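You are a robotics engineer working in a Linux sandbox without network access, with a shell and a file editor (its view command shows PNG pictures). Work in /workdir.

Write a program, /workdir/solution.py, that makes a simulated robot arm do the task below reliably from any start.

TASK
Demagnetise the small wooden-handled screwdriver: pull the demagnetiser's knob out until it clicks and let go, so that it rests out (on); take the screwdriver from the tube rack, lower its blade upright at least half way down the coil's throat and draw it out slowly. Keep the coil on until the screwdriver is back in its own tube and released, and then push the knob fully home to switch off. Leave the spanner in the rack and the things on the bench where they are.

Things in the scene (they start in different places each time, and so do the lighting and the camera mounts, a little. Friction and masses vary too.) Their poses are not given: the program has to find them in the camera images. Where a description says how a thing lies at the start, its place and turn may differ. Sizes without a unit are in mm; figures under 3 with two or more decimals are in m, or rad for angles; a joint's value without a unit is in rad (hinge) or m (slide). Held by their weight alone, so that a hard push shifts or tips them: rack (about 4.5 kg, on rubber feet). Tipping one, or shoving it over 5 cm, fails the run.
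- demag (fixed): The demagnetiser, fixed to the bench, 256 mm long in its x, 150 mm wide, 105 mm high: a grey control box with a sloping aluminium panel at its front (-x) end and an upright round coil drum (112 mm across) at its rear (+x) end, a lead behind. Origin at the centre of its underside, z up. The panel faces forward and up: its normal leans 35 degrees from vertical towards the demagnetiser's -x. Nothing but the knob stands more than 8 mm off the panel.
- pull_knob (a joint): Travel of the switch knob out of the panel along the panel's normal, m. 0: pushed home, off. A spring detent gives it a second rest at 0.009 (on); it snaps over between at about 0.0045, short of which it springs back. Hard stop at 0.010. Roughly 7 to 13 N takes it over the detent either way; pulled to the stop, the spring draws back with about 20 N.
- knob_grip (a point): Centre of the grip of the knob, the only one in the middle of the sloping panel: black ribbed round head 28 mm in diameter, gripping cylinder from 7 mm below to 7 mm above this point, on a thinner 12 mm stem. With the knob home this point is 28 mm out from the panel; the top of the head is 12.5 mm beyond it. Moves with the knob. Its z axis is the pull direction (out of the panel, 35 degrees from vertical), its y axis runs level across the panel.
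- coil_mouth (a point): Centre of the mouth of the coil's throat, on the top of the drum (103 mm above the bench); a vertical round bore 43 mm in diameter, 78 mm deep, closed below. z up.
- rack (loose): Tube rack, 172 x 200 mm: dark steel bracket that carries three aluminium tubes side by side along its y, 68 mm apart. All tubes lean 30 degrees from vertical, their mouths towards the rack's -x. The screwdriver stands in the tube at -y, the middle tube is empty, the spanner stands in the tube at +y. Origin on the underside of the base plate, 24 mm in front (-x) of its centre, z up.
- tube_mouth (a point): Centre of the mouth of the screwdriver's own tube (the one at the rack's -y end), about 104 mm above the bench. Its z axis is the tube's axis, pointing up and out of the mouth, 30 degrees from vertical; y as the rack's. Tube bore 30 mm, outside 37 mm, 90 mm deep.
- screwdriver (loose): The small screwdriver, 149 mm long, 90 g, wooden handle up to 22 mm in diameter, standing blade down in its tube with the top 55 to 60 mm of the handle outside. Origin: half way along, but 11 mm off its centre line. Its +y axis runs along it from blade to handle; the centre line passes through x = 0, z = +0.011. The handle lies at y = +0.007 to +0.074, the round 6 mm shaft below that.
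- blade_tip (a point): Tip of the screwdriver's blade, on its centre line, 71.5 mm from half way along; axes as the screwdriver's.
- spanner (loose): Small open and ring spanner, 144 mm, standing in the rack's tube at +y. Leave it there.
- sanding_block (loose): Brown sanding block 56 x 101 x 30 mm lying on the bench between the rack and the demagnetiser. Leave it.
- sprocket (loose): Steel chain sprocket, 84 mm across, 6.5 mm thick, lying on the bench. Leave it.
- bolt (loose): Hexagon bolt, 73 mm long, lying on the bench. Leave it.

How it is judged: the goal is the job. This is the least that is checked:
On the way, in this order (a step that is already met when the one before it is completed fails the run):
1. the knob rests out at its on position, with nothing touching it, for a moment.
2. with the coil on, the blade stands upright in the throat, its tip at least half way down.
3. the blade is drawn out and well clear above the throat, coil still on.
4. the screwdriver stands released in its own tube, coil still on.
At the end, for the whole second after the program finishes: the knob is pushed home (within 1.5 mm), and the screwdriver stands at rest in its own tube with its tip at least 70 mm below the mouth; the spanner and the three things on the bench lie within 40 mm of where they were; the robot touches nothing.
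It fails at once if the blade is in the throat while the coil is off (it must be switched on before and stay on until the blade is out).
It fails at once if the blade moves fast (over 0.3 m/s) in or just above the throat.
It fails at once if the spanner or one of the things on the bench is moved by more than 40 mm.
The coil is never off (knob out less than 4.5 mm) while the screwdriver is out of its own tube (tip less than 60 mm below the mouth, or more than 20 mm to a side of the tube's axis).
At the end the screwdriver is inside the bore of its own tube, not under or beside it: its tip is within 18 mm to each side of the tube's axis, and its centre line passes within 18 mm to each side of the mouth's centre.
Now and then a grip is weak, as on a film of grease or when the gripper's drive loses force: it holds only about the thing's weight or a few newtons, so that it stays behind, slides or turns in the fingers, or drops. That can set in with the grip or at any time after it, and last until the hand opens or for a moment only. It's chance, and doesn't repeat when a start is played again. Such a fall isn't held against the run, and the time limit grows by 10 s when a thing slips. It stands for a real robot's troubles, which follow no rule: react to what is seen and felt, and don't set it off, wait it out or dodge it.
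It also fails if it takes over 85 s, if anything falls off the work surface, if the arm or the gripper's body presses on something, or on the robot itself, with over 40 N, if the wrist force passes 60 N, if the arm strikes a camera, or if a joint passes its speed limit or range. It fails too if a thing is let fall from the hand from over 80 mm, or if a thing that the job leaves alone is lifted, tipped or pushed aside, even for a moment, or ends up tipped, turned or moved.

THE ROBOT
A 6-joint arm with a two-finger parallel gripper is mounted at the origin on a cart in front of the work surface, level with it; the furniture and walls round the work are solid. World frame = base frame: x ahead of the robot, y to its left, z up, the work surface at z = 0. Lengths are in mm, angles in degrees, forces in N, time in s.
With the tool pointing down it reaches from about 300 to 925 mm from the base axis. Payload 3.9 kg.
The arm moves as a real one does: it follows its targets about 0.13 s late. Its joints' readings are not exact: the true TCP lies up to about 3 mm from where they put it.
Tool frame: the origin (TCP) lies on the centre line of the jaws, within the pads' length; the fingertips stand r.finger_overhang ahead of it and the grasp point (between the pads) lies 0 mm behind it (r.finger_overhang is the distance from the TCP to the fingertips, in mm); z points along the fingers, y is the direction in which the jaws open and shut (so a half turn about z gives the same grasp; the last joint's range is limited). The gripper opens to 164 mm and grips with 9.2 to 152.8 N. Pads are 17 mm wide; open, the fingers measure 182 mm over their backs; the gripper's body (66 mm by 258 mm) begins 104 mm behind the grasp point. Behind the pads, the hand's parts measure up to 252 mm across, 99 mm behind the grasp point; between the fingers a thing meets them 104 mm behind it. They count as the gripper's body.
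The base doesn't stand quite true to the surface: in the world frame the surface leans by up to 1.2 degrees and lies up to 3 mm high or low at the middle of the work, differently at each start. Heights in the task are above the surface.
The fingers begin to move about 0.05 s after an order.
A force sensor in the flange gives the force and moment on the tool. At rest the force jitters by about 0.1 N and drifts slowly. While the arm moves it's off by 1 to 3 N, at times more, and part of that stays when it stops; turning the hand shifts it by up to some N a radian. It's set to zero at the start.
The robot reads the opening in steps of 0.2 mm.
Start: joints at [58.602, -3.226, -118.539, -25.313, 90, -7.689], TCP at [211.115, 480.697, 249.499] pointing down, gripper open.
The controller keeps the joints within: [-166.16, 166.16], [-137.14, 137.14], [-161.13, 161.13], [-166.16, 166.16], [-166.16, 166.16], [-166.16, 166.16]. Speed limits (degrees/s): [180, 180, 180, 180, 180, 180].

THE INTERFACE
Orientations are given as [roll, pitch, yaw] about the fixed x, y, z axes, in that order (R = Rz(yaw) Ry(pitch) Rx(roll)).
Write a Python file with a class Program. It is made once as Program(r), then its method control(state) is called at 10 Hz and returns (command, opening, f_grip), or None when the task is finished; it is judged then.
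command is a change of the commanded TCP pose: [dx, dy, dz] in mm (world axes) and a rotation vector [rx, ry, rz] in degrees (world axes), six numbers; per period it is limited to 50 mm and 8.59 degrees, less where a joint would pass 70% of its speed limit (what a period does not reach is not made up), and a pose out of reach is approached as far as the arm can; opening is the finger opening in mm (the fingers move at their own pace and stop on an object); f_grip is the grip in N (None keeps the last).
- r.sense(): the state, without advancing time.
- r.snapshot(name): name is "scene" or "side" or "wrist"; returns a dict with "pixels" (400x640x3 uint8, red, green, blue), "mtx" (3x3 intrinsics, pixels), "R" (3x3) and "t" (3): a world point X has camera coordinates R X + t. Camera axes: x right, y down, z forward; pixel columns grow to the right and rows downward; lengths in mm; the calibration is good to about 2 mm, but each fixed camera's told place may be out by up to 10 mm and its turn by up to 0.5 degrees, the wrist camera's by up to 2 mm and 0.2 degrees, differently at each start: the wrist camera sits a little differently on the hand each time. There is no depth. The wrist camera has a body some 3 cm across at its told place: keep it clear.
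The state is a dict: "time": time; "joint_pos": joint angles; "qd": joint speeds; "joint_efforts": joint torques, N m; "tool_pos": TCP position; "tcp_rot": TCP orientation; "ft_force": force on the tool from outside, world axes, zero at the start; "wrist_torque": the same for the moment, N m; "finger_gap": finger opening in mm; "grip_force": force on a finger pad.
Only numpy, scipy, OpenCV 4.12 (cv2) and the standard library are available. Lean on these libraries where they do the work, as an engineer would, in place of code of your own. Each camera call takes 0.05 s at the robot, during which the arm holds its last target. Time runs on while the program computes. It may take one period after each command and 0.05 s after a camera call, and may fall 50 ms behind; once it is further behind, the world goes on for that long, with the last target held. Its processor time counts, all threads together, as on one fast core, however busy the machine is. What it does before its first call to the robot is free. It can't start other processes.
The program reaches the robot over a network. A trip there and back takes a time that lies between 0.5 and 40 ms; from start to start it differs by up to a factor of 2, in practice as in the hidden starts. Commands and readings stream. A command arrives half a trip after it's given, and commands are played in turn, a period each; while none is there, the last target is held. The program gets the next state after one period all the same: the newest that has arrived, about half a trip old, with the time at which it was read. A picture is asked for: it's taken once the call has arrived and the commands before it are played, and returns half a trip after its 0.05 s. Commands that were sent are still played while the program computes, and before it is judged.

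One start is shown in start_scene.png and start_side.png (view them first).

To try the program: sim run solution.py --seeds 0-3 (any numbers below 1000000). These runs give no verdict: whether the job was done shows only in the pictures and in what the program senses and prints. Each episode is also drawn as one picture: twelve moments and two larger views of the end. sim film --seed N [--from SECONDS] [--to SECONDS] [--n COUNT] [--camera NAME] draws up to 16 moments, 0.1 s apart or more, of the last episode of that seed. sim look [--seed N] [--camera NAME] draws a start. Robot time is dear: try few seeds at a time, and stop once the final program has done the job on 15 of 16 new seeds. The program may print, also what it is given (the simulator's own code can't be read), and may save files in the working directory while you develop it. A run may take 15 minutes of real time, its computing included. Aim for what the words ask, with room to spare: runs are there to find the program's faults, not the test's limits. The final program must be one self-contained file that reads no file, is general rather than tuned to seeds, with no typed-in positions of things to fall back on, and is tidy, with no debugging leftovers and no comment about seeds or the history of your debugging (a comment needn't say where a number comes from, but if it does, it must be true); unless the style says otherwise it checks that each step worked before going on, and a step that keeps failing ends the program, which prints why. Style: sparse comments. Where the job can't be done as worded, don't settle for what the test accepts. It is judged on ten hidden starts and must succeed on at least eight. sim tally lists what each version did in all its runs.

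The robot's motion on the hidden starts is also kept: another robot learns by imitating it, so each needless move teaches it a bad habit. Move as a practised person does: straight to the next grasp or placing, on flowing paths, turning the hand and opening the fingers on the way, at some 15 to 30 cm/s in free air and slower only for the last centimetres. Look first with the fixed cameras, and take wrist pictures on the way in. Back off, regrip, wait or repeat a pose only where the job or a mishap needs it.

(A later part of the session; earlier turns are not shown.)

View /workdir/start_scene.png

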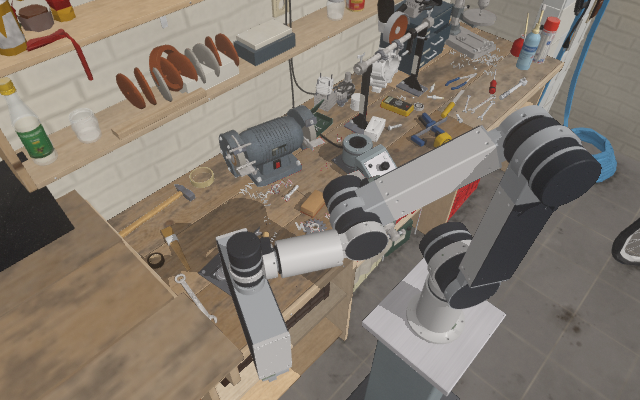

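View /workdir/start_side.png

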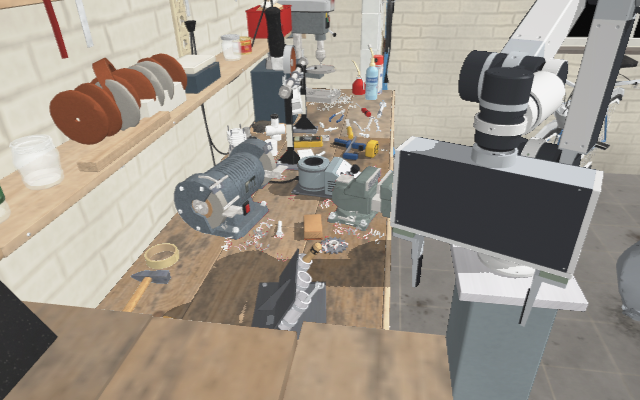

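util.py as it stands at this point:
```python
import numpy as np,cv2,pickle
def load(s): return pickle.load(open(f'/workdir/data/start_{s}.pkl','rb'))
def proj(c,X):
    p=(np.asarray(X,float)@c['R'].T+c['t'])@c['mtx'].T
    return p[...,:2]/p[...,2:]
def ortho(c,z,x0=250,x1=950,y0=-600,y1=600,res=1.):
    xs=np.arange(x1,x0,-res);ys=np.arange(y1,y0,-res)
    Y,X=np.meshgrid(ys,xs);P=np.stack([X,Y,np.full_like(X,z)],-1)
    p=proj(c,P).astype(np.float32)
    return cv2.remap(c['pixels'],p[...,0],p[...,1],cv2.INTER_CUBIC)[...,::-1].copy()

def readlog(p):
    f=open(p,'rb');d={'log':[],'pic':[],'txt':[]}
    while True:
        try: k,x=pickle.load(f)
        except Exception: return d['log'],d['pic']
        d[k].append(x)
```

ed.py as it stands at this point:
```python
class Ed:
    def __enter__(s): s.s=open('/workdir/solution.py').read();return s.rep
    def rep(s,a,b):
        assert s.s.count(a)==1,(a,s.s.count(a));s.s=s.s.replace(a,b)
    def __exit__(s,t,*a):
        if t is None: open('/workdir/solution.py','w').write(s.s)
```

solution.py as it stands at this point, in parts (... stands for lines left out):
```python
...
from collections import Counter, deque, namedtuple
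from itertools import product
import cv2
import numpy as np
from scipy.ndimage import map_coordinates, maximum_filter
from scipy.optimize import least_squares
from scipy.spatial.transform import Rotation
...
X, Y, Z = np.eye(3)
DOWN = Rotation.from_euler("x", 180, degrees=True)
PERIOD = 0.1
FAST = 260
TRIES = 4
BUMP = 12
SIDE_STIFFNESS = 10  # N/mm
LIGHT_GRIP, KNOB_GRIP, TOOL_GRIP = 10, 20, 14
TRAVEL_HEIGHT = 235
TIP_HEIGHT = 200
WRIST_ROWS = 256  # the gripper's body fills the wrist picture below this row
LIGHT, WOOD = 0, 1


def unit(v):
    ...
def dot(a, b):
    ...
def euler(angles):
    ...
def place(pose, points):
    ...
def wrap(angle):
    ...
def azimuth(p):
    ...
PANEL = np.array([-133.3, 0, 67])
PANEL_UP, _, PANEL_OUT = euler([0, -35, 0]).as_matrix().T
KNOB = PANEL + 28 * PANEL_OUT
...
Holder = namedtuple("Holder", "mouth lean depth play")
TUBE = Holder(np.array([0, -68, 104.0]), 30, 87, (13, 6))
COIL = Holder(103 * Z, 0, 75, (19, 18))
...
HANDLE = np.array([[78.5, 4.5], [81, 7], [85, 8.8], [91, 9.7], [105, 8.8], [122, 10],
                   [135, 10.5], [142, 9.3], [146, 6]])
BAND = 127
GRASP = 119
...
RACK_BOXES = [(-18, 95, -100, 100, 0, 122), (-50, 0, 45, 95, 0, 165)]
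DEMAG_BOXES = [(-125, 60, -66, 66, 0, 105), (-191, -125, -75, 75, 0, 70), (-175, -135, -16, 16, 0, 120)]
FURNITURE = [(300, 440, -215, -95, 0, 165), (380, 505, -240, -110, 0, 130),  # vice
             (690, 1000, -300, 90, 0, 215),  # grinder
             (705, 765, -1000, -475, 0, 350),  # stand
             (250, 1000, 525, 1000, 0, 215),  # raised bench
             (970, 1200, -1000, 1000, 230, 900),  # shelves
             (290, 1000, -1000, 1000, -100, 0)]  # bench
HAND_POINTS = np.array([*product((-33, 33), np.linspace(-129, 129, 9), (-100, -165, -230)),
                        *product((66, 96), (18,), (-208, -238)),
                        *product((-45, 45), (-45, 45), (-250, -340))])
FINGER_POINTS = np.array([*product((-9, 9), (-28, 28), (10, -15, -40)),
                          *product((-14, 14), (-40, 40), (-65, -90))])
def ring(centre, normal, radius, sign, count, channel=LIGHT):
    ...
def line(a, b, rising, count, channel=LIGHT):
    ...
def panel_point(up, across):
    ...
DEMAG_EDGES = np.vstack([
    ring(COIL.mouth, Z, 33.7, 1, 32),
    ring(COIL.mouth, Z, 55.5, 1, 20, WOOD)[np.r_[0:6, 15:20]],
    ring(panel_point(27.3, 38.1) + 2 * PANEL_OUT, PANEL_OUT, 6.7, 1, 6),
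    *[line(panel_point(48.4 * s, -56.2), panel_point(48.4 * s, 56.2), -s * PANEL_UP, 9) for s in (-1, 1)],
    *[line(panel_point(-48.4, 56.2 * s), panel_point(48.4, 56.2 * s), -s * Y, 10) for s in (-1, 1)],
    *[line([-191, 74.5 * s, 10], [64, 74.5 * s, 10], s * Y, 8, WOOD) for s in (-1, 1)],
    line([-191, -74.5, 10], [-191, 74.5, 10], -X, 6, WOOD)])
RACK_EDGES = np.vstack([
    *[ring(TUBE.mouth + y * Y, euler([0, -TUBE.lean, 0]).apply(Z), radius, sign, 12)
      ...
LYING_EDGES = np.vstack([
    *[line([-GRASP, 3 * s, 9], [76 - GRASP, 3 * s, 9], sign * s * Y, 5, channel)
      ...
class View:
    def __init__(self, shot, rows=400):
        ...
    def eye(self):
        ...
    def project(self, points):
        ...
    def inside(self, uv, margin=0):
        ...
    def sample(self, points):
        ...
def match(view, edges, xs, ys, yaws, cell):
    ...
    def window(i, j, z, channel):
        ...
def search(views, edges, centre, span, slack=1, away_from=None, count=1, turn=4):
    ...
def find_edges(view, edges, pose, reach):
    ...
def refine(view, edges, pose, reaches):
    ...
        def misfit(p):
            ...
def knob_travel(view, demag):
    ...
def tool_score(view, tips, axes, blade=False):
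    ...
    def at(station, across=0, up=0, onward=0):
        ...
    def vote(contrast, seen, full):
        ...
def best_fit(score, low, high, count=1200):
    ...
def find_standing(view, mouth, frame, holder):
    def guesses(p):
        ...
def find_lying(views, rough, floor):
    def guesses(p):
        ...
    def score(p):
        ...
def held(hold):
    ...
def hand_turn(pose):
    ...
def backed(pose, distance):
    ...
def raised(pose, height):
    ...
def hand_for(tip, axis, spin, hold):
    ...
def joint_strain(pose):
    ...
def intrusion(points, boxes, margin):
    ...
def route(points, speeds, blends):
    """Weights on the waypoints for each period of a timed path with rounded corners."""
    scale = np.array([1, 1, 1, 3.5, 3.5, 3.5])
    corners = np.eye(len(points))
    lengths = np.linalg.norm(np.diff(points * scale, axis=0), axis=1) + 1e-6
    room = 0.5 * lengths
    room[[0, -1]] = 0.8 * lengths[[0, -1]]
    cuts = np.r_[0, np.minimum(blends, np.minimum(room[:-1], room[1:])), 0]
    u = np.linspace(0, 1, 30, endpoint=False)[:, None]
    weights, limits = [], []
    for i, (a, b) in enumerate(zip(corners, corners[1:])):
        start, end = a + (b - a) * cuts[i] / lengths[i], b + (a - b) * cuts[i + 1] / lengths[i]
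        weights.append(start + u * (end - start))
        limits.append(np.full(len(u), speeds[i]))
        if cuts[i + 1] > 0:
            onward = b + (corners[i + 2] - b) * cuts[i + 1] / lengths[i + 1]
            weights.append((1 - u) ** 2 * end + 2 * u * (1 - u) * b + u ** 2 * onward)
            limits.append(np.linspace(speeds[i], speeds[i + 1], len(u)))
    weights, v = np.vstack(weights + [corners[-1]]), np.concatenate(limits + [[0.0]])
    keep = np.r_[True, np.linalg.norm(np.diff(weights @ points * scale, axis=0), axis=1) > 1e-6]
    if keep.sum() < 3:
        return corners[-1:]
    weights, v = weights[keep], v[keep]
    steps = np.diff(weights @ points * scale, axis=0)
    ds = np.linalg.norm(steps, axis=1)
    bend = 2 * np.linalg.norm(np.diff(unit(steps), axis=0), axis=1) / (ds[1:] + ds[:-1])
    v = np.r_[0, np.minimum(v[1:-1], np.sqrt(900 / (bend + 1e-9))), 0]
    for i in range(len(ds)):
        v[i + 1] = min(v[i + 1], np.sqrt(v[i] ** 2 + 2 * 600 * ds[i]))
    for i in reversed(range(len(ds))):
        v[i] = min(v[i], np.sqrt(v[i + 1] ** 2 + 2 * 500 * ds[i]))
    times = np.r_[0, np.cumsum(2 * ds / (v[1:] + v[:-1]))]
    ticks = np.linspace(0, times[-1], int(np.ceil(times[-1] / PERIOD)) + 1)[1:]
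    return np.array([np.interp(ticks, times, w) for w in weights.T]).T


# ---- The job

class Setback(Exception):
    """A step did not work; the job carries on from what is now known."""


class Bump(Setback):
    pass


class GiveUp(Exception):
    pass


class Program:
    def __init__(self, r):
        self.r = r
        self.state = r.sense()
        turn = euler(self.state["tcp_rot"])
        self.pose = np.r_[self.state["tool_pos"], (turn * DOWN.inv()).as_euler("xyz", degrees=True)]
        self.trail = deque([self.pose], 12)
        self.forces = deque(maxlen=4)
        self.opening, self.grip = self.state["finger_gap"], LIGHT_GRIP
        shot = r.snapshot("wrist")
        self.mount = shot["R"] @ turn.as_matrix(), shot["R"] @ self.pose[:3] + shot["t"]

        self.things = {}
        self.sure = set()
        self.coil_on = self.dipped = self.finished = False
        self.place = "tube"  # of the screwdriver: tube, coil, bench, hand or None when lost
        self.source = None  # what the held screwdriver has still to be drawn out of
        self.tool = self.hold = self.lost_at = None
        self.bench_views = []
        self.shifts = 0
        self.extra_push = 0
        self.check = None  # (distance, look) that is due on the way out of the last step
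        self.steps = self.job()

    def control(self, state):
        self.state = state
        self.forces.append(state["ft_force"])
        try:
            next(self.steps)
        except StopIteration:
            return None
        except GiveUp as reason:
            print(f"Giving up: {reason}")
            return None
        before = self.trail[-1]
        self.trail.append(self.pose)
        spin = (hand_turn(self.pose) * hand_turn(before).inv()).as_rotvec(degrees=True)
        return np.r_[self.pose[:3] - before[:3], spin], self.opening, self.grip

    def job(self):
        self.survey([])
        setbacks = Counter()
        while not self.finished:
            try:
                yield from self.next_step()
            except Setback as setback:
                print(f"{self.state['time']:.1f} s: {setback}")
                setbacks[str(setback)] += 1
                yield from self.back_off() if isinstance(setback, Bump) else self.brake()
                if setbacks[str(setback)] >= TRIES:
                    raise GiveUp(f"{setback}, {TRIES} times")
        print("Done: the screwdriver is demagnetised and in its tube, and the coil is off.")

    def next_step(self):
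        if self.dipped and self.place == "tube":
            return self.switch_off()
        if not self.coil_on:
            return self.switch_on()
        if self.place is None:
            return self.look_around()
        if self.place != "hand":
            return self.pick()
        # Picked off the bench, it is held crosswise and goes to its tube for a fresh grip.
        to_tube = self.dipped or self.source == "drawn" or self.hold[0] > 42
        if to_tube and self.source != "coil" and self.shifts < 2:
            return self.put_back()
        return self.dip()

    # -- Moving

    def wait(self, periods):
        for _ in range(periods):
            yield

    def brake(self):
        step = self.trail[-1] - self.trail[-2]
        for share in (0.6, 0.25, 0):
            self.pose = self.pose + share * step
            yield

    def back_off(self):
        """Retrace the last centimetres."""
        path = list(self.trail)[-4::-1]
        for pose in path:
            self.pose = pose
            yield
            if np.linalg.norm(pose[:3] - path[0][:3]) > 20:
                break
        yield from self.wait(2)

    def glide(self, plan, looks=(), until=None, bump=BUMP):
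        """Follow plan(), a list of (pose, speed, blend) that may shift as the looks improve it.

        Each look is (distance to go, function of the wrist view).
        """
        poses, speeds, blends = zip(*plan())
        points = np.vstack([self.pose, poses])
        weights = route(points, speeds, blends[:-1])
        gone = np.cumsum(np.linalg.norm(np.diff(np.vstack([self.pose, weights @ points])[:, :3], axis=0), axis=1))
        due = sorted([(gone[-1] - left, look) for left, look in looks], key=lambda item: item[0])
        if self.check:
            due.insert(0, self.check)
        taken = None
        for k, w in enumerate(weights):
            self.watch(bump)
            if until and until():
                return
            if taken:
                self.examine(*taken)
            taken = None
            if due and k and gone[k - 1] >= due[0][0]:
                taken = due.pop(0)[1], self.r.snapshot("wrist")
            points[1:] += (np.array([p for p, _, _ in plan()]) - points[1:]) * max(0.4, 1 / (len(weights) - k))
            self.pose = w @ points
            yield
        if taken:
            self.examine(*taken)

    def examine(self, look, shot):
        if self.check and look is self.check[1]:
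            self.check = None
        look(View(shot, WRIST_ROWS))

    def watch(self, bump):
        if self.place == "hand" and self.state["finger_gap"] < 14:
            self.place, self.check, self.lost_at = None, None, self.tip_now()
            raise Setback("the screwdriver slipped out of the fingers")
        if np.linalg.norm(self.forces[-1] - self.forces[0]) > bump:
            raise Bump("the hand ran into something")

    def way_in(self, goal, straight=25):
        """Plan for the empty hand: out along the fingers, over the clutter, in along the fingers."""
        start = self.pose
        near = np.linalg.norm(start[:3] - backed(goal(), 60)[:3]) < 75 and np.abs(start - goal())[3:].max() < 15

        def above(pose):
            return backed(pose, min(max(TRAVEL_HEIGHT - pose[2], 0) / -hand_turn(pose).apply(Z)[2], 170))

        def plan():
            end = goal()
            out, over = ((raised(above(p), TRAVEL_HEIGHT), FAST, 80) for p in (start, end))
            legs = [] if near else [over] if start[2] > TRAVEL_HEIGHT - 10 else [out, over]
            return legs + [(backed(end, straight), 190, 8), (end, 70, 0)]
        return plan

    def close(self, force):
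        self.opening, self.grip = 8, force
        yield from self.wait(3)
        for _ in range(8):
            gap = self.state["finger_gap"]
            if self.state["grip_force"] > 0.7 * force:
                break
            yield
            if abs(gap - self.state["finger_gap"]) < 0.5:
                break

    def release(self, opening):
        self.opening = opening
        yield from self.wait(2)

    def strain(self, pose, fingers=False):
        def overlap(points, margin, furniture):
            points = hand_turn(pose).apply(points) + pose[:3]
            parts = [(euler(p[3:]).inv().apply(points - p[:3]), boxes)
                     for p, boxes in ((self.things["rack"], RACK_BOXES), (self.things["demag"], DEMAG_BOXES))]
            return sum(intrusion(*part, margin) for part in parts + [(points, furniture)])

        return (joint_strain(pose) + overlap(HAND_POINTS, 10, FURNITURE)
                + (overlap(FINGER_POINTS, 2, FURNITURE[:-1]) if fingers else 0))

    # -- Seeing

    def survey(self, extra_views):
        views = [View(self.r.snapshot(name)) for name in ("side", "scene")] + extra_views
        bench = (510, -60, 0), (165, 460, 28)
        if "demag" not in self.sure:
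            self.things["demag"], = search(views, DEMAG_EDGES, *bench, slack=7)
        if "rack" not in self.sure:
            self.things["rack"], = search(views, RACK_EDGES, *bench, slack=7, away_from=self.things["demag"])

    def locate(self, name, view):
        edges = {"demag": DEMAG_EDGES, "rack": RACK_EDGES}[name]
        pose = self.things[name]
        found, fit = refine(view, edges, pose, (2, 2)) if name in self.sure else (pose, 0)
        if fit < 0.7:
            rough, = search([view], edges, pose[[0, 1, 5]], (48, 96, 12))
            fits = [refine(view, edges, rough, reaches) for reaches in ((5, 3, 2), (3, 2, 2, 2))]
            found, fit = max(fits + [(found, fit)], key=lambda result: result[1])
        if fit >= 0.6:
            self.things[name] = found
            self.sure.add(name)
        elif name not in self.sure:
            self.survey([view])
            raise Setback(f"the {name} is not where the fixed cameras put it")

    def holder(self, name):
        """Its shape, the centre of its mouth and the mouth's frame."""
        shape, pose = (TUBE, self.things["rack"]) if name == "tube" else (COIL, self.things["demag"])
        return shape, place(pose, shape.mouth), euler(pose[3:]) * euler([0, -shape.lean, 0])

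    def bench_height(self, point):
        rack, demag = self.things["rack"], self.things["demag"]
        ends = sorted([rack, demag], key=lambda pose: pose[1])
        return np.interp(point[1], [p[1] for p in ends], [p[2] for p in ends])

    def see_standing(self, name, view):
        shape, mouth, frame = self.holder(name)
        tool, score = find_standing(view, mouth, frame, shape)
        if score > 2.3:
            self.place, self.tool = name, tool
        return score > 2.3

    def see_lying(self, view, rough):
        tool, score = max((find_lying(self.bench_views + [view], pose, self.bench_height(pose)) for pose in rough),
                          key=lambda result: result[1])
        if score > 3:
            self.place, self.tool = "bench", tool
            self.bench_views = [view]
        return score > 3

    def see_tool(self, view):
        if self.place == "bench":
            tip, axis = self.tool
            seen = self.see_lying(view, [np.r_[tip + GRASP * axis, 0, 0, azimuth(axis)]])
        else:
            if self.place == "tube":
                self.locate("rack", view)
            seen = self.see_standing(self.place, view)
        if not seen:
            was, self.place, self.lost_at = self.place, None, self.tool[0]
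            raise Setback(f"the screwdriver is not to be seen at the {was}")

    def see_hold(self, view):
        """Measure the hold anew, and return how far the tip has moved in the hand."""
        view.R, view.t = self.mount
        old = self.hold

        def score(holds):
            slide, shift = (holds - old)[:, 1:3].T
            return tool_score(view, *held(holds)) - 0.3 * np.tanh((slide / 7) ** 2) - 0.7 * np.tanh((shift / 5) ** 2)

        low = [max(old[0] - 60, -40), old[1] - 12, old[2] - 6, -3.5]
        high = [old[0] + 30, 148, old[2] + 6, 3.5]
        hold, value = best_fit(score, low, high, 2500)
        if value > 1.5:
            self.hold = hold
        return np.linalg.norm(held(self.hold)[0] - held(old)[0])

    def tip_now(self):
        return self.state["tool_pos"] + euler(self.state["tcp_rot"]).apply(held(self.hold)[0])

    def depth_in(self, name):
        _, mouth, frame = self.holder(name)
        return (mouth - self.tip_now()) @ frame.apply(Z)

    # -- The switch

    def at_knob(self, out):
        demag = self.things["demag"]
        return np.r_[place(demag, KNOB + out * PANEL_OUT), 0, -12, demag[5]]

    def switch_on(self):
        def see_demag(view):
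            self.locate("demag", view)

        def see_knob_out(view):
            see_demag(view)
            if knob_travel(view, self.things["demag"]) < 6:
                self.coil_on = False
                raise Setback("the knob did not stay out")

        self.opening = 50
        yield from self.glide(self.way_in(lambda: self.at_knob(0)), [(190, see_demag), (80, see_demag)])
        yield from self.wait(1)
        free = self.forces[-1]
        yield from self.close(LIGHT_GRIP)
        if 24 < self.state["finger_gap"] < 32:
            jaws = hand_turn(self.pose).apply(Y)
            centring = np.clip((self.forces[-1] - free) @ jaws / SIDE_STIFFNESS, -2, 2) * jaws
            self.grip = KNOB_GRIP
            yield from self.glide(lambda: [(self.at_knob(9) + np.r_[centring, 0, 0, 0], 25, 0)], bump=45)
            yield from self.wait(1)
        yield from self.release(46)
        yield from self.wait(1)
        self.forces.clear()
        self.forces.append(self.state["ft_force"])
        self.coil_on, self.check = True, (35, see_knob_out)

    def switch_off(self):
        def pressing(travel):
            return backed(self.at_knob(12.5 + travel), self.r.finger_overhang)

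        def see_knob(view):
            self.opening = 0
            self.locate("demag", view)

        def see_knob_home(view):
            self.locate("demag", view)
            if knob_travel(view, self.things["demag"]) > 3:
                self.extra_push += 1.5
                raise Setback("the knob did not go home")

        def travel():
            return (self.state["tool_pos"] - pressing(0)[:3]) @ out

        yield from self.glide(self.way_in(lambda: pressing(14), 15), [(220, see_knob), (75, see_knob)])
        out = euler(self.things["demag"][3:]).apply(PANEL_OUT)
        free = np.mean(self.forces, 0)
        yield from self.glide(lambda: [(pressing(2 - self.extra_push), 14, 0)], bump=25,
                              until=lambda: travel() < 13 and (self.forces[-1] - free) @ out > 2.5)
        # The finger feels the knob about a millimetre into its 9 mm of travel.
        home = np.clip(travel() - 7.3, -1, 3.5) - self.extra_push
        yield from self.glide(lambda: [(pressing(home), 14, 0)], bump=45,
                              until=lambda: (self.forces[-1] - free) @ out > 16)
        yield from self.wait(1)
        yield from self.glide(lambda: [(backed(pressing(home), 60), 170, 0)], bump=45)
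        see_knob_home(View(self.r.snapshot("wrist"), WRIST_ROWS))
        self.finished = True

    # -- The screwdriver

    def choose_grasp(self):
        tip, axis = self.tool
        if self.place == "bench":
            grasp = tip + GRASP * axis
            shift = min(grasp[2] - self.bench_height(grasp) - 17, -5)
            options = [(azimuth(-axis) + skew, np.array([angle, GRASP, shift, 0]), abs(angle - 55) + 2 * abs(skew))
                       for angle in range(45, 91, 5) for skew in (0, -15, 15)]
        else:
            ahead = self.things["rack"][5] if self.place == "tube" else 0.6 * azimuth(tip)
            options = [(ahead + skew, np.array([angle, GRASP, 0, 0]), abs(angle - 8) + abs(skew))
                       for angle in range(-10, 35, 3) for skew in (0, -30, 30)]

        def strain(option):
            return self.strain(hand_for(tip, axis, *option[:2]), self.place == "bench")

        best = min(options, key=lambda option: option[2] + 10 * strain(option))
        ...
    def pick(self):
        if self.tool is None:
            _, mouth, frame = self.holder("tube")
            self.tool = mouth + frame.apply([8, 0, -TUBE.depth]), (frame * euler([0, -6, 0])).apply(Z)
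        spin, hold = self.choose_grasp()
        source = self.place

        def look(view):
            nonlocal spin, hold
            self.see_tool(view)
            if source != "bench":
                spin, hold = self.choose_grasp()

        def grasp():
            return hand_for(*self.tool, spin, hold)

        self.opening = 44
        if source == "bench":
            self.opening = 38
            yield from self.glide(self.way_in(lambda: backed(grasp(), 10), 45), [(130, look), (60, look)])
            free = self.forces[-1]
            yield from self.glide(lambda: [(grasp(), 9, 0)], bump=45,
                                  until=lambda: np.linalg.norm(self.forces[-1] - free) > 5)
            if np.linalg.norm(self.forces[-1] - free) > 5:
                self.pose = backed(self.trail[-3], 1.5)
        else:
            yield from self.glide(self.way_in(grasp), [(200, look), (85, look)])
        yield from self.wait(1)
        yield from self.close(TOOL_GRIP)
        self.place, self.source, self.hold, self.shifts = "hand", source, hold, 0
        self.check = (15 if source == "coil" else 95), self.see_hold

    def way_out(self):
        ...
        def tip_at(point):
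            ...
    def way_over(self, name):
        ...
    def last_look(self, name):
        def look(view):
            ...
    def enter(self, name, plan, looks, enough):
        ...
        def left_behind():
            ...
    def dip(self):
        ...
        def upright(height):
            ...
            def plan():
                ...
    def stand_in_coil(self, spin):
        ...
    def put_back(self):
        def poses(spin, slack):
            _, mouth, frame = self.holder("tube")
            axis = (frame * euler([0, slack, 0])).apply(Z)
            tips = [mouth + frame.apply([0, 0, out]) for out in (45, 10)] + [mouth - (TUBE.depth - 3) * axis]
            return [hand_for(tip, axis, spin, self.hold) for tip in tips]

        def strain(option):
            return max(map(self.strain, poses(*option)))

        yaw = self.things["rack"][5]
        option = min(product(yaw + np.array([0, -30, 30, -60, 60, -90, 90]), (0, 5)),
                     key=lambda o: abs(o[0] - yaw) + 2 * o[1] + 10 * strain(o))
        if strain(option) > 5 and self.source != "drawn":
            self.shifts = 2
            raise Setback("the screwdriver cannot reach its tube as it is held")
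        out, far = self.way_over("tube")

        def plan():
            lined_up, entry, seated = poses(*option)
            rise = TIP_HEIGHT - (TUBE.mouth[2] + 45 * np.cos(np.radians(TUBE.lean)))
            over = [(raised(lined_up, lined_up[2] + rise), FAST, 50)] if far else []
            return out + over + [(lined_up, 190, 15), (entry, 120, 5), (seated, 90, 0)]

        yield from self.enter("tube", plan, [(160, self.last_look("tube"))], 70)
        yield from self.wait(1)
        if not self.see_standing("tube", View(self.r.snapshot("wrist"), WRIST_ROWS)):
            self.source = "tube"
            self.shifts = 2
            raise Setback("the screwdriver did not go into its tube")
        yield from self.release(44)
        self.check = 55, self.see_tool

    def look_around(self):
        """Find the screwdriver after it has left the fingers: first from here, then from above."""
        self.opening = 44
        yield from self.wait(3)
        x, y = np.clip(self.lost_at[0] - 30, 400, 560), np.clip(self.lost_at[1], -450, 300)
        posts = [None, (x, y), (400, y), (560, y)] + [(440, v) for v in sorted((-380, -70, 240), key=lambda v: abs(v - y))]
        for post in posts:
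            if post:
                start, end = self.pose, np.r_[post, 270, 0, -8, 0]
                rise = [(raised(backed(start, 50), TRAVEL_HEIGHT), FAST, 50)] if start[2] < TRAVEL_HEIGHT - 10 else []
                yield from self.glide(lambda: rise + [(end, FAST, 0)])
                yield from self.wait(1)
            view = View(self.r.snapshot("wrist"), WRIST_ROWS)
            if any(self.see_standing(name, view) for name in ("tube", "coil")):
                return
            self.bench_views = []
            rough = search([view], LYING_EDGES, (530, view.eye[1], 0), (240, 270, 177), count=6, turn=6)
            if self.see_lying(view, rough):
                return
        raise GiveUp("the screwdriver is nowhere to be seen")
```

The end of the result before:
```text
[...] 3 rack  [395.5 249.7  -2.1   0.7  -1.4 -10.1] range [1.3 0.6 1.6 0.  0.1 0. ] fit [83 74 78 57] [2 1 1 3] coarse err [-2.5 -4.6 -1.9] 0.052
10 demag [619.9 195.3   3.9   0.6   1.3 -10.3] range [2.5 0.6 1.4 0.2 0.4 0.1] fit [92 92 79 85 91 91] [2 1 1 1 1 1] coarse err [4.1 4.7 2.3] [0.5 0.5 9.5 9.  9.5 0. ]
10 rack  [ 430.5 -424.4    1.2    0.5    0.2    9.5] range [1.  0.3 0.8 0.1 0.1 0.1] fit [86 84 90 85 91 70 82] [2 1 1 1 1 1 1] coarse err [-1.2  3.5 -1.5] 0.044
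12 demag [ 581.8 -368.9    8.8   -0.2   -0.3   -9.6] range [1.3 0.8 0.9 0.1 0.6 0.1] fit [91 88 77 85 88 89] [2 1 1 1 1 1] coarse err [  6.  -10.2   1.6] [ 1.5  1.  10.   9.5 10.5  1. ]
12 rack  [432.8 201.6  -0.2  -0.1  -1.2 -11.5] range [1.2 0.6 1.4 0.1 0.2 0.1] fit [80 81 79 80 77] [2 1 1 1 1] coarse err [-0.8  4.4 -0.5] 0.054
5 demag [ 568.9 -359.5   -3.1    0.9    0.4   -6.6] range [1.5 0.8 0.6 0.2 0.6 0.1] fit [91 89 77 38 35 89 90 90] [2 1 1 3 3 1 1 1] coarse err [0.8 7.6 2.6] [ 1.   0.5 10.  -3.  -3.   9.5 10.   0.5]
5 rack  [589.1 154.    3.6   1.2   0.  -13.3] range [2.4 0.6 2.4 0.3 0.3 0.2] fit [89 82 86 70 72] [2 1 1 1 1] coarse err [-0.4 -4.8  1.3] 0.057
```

```bash
cd /workdir; cat > tlag.py <<'E'
import solution as S
from util import *
np.set_printoptions(precision=1,suppress=True,linewidth=170)
class Rr:
    def __init__(s,d): s.d=d
    def snapshot(s,n): return s.d[n]
ims=[]
for s in (26,32,29,21):
    log,pics=readlog(f'data/d{s}.pkl');P=S.Program.__new__(S.Program);P.things={};P.sure=set();P.r=Rr({p[0]:p[2] for p in pics if p[0]!='wrist'});P.survey([])
    t=np.array([l[1]['time'] for l in log]);X=np.array([l[1]['tool_pos'] for l in log]);V=np.gradient(X,t,axis=0);k=0
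    for p in pics:
        if p[0]!='wrist' or p[1]=='dip': continue
        v=S.View(p[2],256);name=min(P.things,key=lambda k:abs(P.things[k][1]-p[3]['tool_pos'][1]));P.locate(name,v)
        i=min(np.searchsorted(t,p[3]['time']+.01),len(t)-1);print(s,p[1],name,P.things[name],'v',V[i].round(0),'dt %.3f'%(t[i]-t[i-1]))
        if k==3: ims.append(p[2]['pixels'][:260,:,::-1])
        k+=1
cv2.imwrite('m.png',cv2.resize(np.vstack([np.hstack(ims[:2]),np.hstack(ims[2:])]),None,fx=1.5,fy=1.5))
E
python3 tlag.py
```

View /workdir/m.png

```text
26 switch_on demag [591.6 208.6  -2.1   0.7   1.1   4.7] v [  92. -115.  -33.] dt 0.183
26 switch_on demag [592.3 213.5  -4.   -0.    0.7   5.5] v [  37.   -7. -127.] dt 0.183
26 pick demag [591.4 214.1   0.1   0.1   0.6   5.6] v [-34.  -6. 150.] dt 0.183
26 pick rack [ 456.8 -442.6    0.4   -1.    -0.3  -10.2] v [  -9. -192.    1.] dt 0.175
26 pick rack [ 458.4 -441.3   -0.6   -0.2   -0.2  -10. ] v [  60.  -54. -113.] dt 0.175
26 put_back rack [ 457.5 -440.5    0.4   -0.4   -0.2  -10. ] v [  -4.  -28. -110.] dt 0.183
26 put_back rack [ 456.6 -439.7    2.7   -0.3   -0.2   -9.9] v [ 3. -1. -4.] dt 0.175
26 switch_off rack [ 455.6 -438.9    5.    -0.2   -0.2   -9.9] v [-66.  78. 141.] dt 0.175
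26 switch_off demag [592.9 217.7  -0.9   1.1   0.7   6. ] v [  5. 186.  -1.] dt 0.183
26 switch_off demag [592.  216.   -3.8   0.1   0.9   5.7] v [  33.   35. -122.] dt 0.183
26 switch_off demag [591.4 214.2  -1.4   0.    0.8   5.7] v [-18.  -1.  87.] dt 0.100
32 switch_on demag [ 598.6 -332.7    6.4    0.8   -0.    -5.8] v [  51. -163.  -31.] dt 0.175
32 switch_on demag [ 599.  -327.8    4.1    0.2    0.2   -5.6] v [  33.  -10. -129.] dt 0.167
32 pick demag [ 598.5 -327.6    8.1    0.1   -0.3   -5.6] v [-35.   9. 154.] dt 0.175
32 pick rack [467.8 271.9   0.5   0.9  -0.9   4.6] v [ -7. 192.  -2.] dt 0.167
32 pick rack [465.9 268.5   1.1   0.4  -0.7   4.6] v [  55.   29. -120.] dt 0.175
32 put_back rack [465.3 268.2   0.3   0.4  -0.7   4.4] v [  11.   10. -124.] dt 0.167
32 put_back rack [465.  266.7   3.4   0.3  -0.7   4.5] v [ 3. -0. -4.] dt 0.175
32 switch_off rack [464.5 266.6   5.2   0.3  -0.8   4.4] v [-49. -78. 145.] dt 0.167
32 switch_off demag [ 597.  -330.7    4.9    0.9    0.2   -5.2] v [  -4. -191.   -0.] dt 0.175
32 switch_off demag [ 599.5 -328.8    3.8    0.3    0.1   -5.5] v [  30.  -42. -129.] dt 0.167
32 switch_off demag [ 598.8 -327.4    6.5    0.1   -0.    -5.6] v [-17.   2.  84.] dt 0.100
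29 switch_on demag [564.6 226.3  -3.8  -1.1   0.7  -7.5] v [  92. -111.   -9.] dt 0.167
29 switch_on demag [565.8 230.   -4.4  -0.8   0.4  -7. ] v [  37.  -14. -136.] dt 0.175
29 pick demag [565.2 230.4  -0.3  -0.7   0.1  -6.9] v [-35.   1. 161.] dt 0.167
29 pick rack [ 385.2 -355.7    8.2   -0.8   -0.7   -3.5] v [ -19. -189.   -0.] dt 0.167
29 pick rack [ 385.9 -354.2    6.7   -1.2   -0.7   -3.6] v [  51.  -19. -109.] dt 0.175
29 put_back rack [ 385.9 -353.9    6.4   -1.1   -0.7   -3.6] v [   9.  -13. -120.] dt 0.175
29 put_back rack [ 384.8 -353.5    8.7   -1.1   -0.6   -3.5] v [ 3.  1. -5.] dt 0.167
29 switch_off rack [ 384.6 -353.1    9.8   -1.2   -0.7   -3.6] v [-46.  88. 142.] dt 0.167
29 switch_off demag [566.3 233.3  -1.3   0.1   0.4  -6.9] v [ 15. 193.   1.] dt 0.175
29 switch_off demag [566.  231.8  -4.   -0.6   0.3  -6.9] v [  34.   29. -133.] dt 0.167
29 switch_off demag [565.5 230.5  -1.8  -0.7   0.1  -6.9] v [-18.   2.  83.] dt 0.100
21 switch_on demag [609.5 234.5   0.6  -0.4   1.4 -12.1] v [100. -95.  -9.] dt 0.183
21 switch_on demag [610.3 234.8   0.3  -0.4   1.2 -12.1] v [  37.   -5. -120.] dt 0.183
21 pick demag [610.8 234.7   1.1  -0.4   0.9 -12.1] v [-33.   1. 144.] dt 0.183
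21 pick rack [ 533.4 -346.8    7.    -0.5    0.5  -11.4] v [   7. -182.    1.] dt 0.183
21 pick rack [ 533.8 -346.7    7.    -0.7    0.5  -11.3] v [ 56. -34. -97.] dt 0.183
21 put_back rack [ 534.5 -346.8    6.4   -0.6    0.4  -11.4] v [   7.  -17. -113.] dt 0.183
21 put_back rack [ 533.3 -346.4    7.1   -0.7    0.5  -11.4] v [ 3. -2. -2.] dt 0.183
21 switch_off rack [ 533.5 -346.6    7.1   -0.7    0.5  -11.4] v [-56.  88. 127.] dt 0.183
21 switch_off demag [610.9 235.    0.7  -0.6   1.7 -12. ] v [-12. 184.   0.] dt 0.183
21 switch_off demag [610.5 234.8  -0.3  -0.4   1.3 -12.1] v [  27.   31. -111.] dt 0.192
21 switch_off demag [610.1 234.9   0.   -0.4   1.5 -12.1] v [-19.   4.  90.] dt 0.100
```

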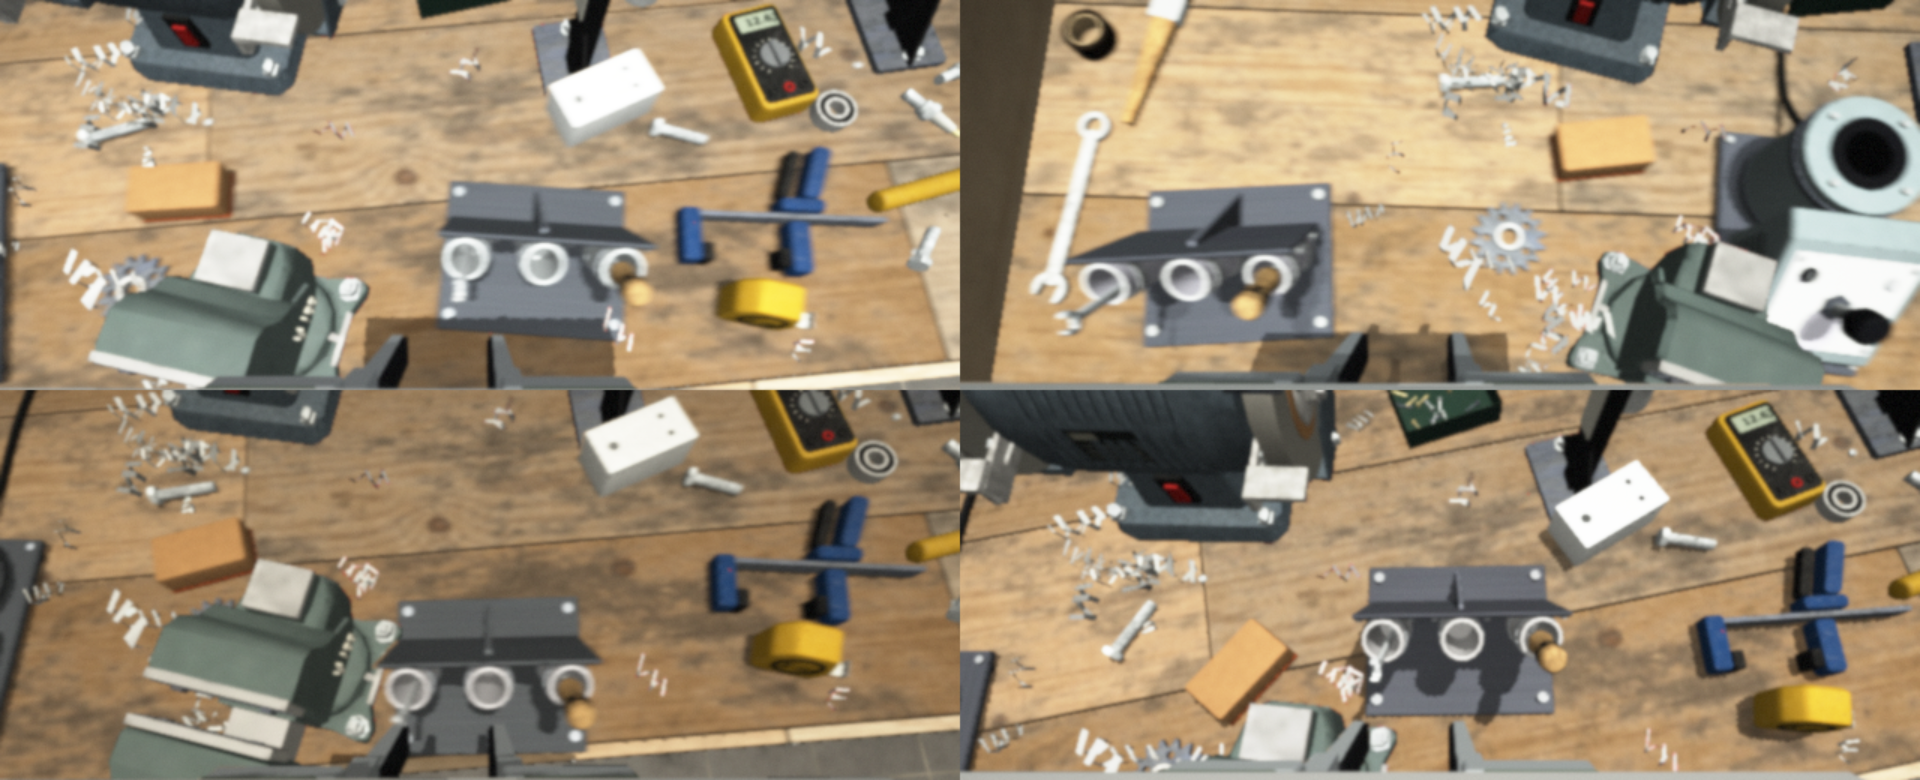

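```bash
cd /workdir; python3 - <<'E'
from ed import Ed
with Ed() as rep:
    rep('''    def locate(self, name, view):
''','''    def sighting(self, name, view):
''')
    rep('''        if fit >= 0.6:
            self.things[name] = found
            self.sure.add(name)
        elif name not in self.sure:
            self.survey([view])
            raise Setback(f"the {name} is not where the fixed cameras put it")
''','''        if fit >= 0.55:
            self.sure.add(name)
            return found
        if name not in self.sure:
            self.survey([view])
            raise Setback(f"the {name} is not where the fixed cameras put it")
        return pose

    def locate(self, name, view):
        self.things[name] = self.sighting(name, view)

    def wrist_view(self):
        return View(self.r.snapshot("wrist"), WRIST_ROWS)
''')
    rep('''            see_demag(view)
            if knob_travel(view, self.things["demag"]) < 6:''','''            if knob_travel(view, self.sighting("demag", view)) < 6:''')
    rep('''[(190, see_demag), (80, see_demag)])
        yield from self.wait(1)
        free = self.forces[-1]
        yield from self.close(LIGHT_GRIP)
''','''[(190, see_demag), (55, see_demag)])
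        yield from self.wait(1)
        free = self.forces[-1]
        at_rest = self.wrist_view()
        yield from self.close(LIGHT_GRIP)
''')
    rep('''        yield from self.wait(1)
        self.forces.clear()
        self.forces.append(self.state["ft_force"])
        self.coil_on''','''        see_demag(at_rest)
        self.coil_on''')
    rep('''        self.opening = opening
        yield from self.wait(2)
''','''        self.opening = opening
        yield from self.wait(3)
        self.forces = deque([self.forces[-1]], 4)
''')
    a=open('solution.py').read();i=a.index('        def see_knob(view):');j=a.index('    # -- The screwdriver')
    rep(a[i:j],'''        def travel():
            return (self.state["tool_pos"] - pressing(0)[:3]) @ out

        def push():
            return (self.forces[-1] - free) @ out

        def shut_fingers():
            if not self.check:
                self.opening = 0

        out = euler(self.things["demag"][3:]).apply(PANEL_OUT)
        yield from self.glide(self.way_in(lambda: pressing(14), 15), until=shut_fingers)
        free = np.mean(self.forces, 0)
        yield from self.glide(lambda: [(pressing(2 - self.extra_push), 14, 0)], bump=25,
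                              until=lambda: travel() < 13 and push() > 2.5)
        felt = push() > 2.5
        # The finger feels the knob about a millimetre into its 9 mm of travel.
        home = np.clip(travel() - 7.3, -1 - self.extra_push, 3.5 - self.extra_push)
        yield from self.glide(lambda: [(pressing(home), 14, 0)], bump=45, until=lambda: push() > 16)
        yield from self.wait(1)
        yield from self.glide(lambda: [(backed(pressing(home), 75), 190, 0)], bump=45)
        yield from self.wait(1)
        view = self.wrist_view()
        if not felt or knob_travel(view, self.sighting("demag", view)) > 3:
            self.extra_push += 1.5
            self.locate("demag", view)
            raise Setback("the knob did not go home")
        self.finished = True

''')
    rep('''self.see_standing("tube", View(self.r.snapshot("wrist"), WRIST_ROWS))''','''self.see_standing("tube", self.wrist_view())''')
    rep('''            view = View(self.r.snapshot("wrist"), WRIST_ROWS)
''','''            view = self.wrist_view()
''')
    rep("(TUBE.depth - 3)","(TUBE.depth - 6)")
    rep("[(200, look), (85, look)]","[(200, look), (65, look)]")
    rep("10, 20, 14","10, 20, 16")
E
cat > tfeas.py <<'E'
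import solution as S, numpy as np, warnings
warnings.simplefilter('ignore')
P=S.Program.__new__(S.Program)
for rk,dm in (((466,-379,-9),(619,225,-12)),((537,-340,6),(599,196,-14)),((422,-443,-13),(577,200,-12)),((396,250,-10),(569,-346,2)),((522,197,-3),(578,-334,12)),((590,154,-13),(568,-359,-7))):
    P.things={k:np.array([v[0],v[1],0,0,0,v[2]],float) for k,v in (('rack',rk),('demag',dm))};_,m,F=P.holder('tube');print(rk)
    for a in (55,70,80,90):
        o=''
        for sp in (-90,-60,-30,0,30,60,90):
            ax=(F*S.euler([0,-5,0])).apply(S.Z);ps=[S.hand_for(t,ax,rk[2]+sp,np.array([a,119,-6,0.])) for t in (m+F.apply([0,0,45]),m-81*ax)]
            j=max(map(S.joint_strain,ps));o+=' %3d/%3d'%(j,max(P.strain(p)-S.joint_strain(p) for p in ps))
        print('  ',a,o)
E
python3 tfeas.py
```

```text
(466, -379, -9)
   55    0/  0   0/  0   0/  0   0/  0   0/  0   0/  9 123/ 17
   70    0/  0   0/  0   0/  0   0/  0   0/  0   0/ 24 194/ 41
   80   20/  0  13/  0   0/  0   0/  5   0/  0   1/ 38 255/ 45
   90  164/  0  20/  0  20/ 16   0/ 37   0/  0   7/ 44 322/ 75
(537, -340, 6)
   55    0/  0   0/  0   0/  0   0/  0   0/  0   0/  9 131/ 13
   70   20/  0  20/  7   0/ 32   0/  3   0/  0   0/ 25 206/ 44
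   80   20/  0  20/ 39   5/ 33   0/ 30   0/  2   2/ 38 258/ 53
   90  157/  0  20/ 35  20/ 38   0/ 27   0/ 13  10/ 31 311/ 86
(422, -443, -13)
   55    0/  0   0/  0   0/  0   0/  0   0/  0   0/  9 128/  3
   70    0/  0   0/  0   0/  0   0/  0   0/  0   0/ 24 200/ 13
   80   20/  0  20/  0   0/  0   0/  0   0/  0   2/ 27 256/ 39
   90   20/  0  20/  0  20/  0   0/  1   0/  2   9/ 27 319/ 86
(396, 250, -10)
   55   23/  0   0/  0   0/  0   0/  0   0/  0   0/  9   0/  3
   70   21/  0   0/  0   0/  0   0/  0   0/  0   0/ 24   0/ 29
   80   11/  2   0/  0   0/  0   0/  0   0/  0   0/ 27   0/ 32
   90    8/ 50   0/  0   0/  0   0/  0   0/  0   0/ 27   0/ 47
(522, 197, -3)
   55    1/  3   0/  0   0/  0   0/  0   0/  0   0/  9   0/  3
   70    8/ 28   0/  0   0/  0   0/  0   0/  0   0/ 24   0/  8
   80    8/ 27   0/  0   0/  6   0/  0   0/  0   0/ 27   0/  9
   90    5/ 35   0/  0   0/ 39   0/  1   0/  0   0/ 27   0/ 23
(590, 154, -13)
   55    4/  0   0/  0   0/  0   0/  0   0/  0   0/  9   0/  3
   70   12/ 27   0/  0   0/  0   0/  0   0/  0   0/ 24   0/  8
   80   15/ 31   0/ 10   0/ 24   0/  7   0/  0   0/ 32   0/  9
   90   12/ 32   0/ 21   0/ 51   0/ 45   0/ 12   0/ 49   0/ 23
```

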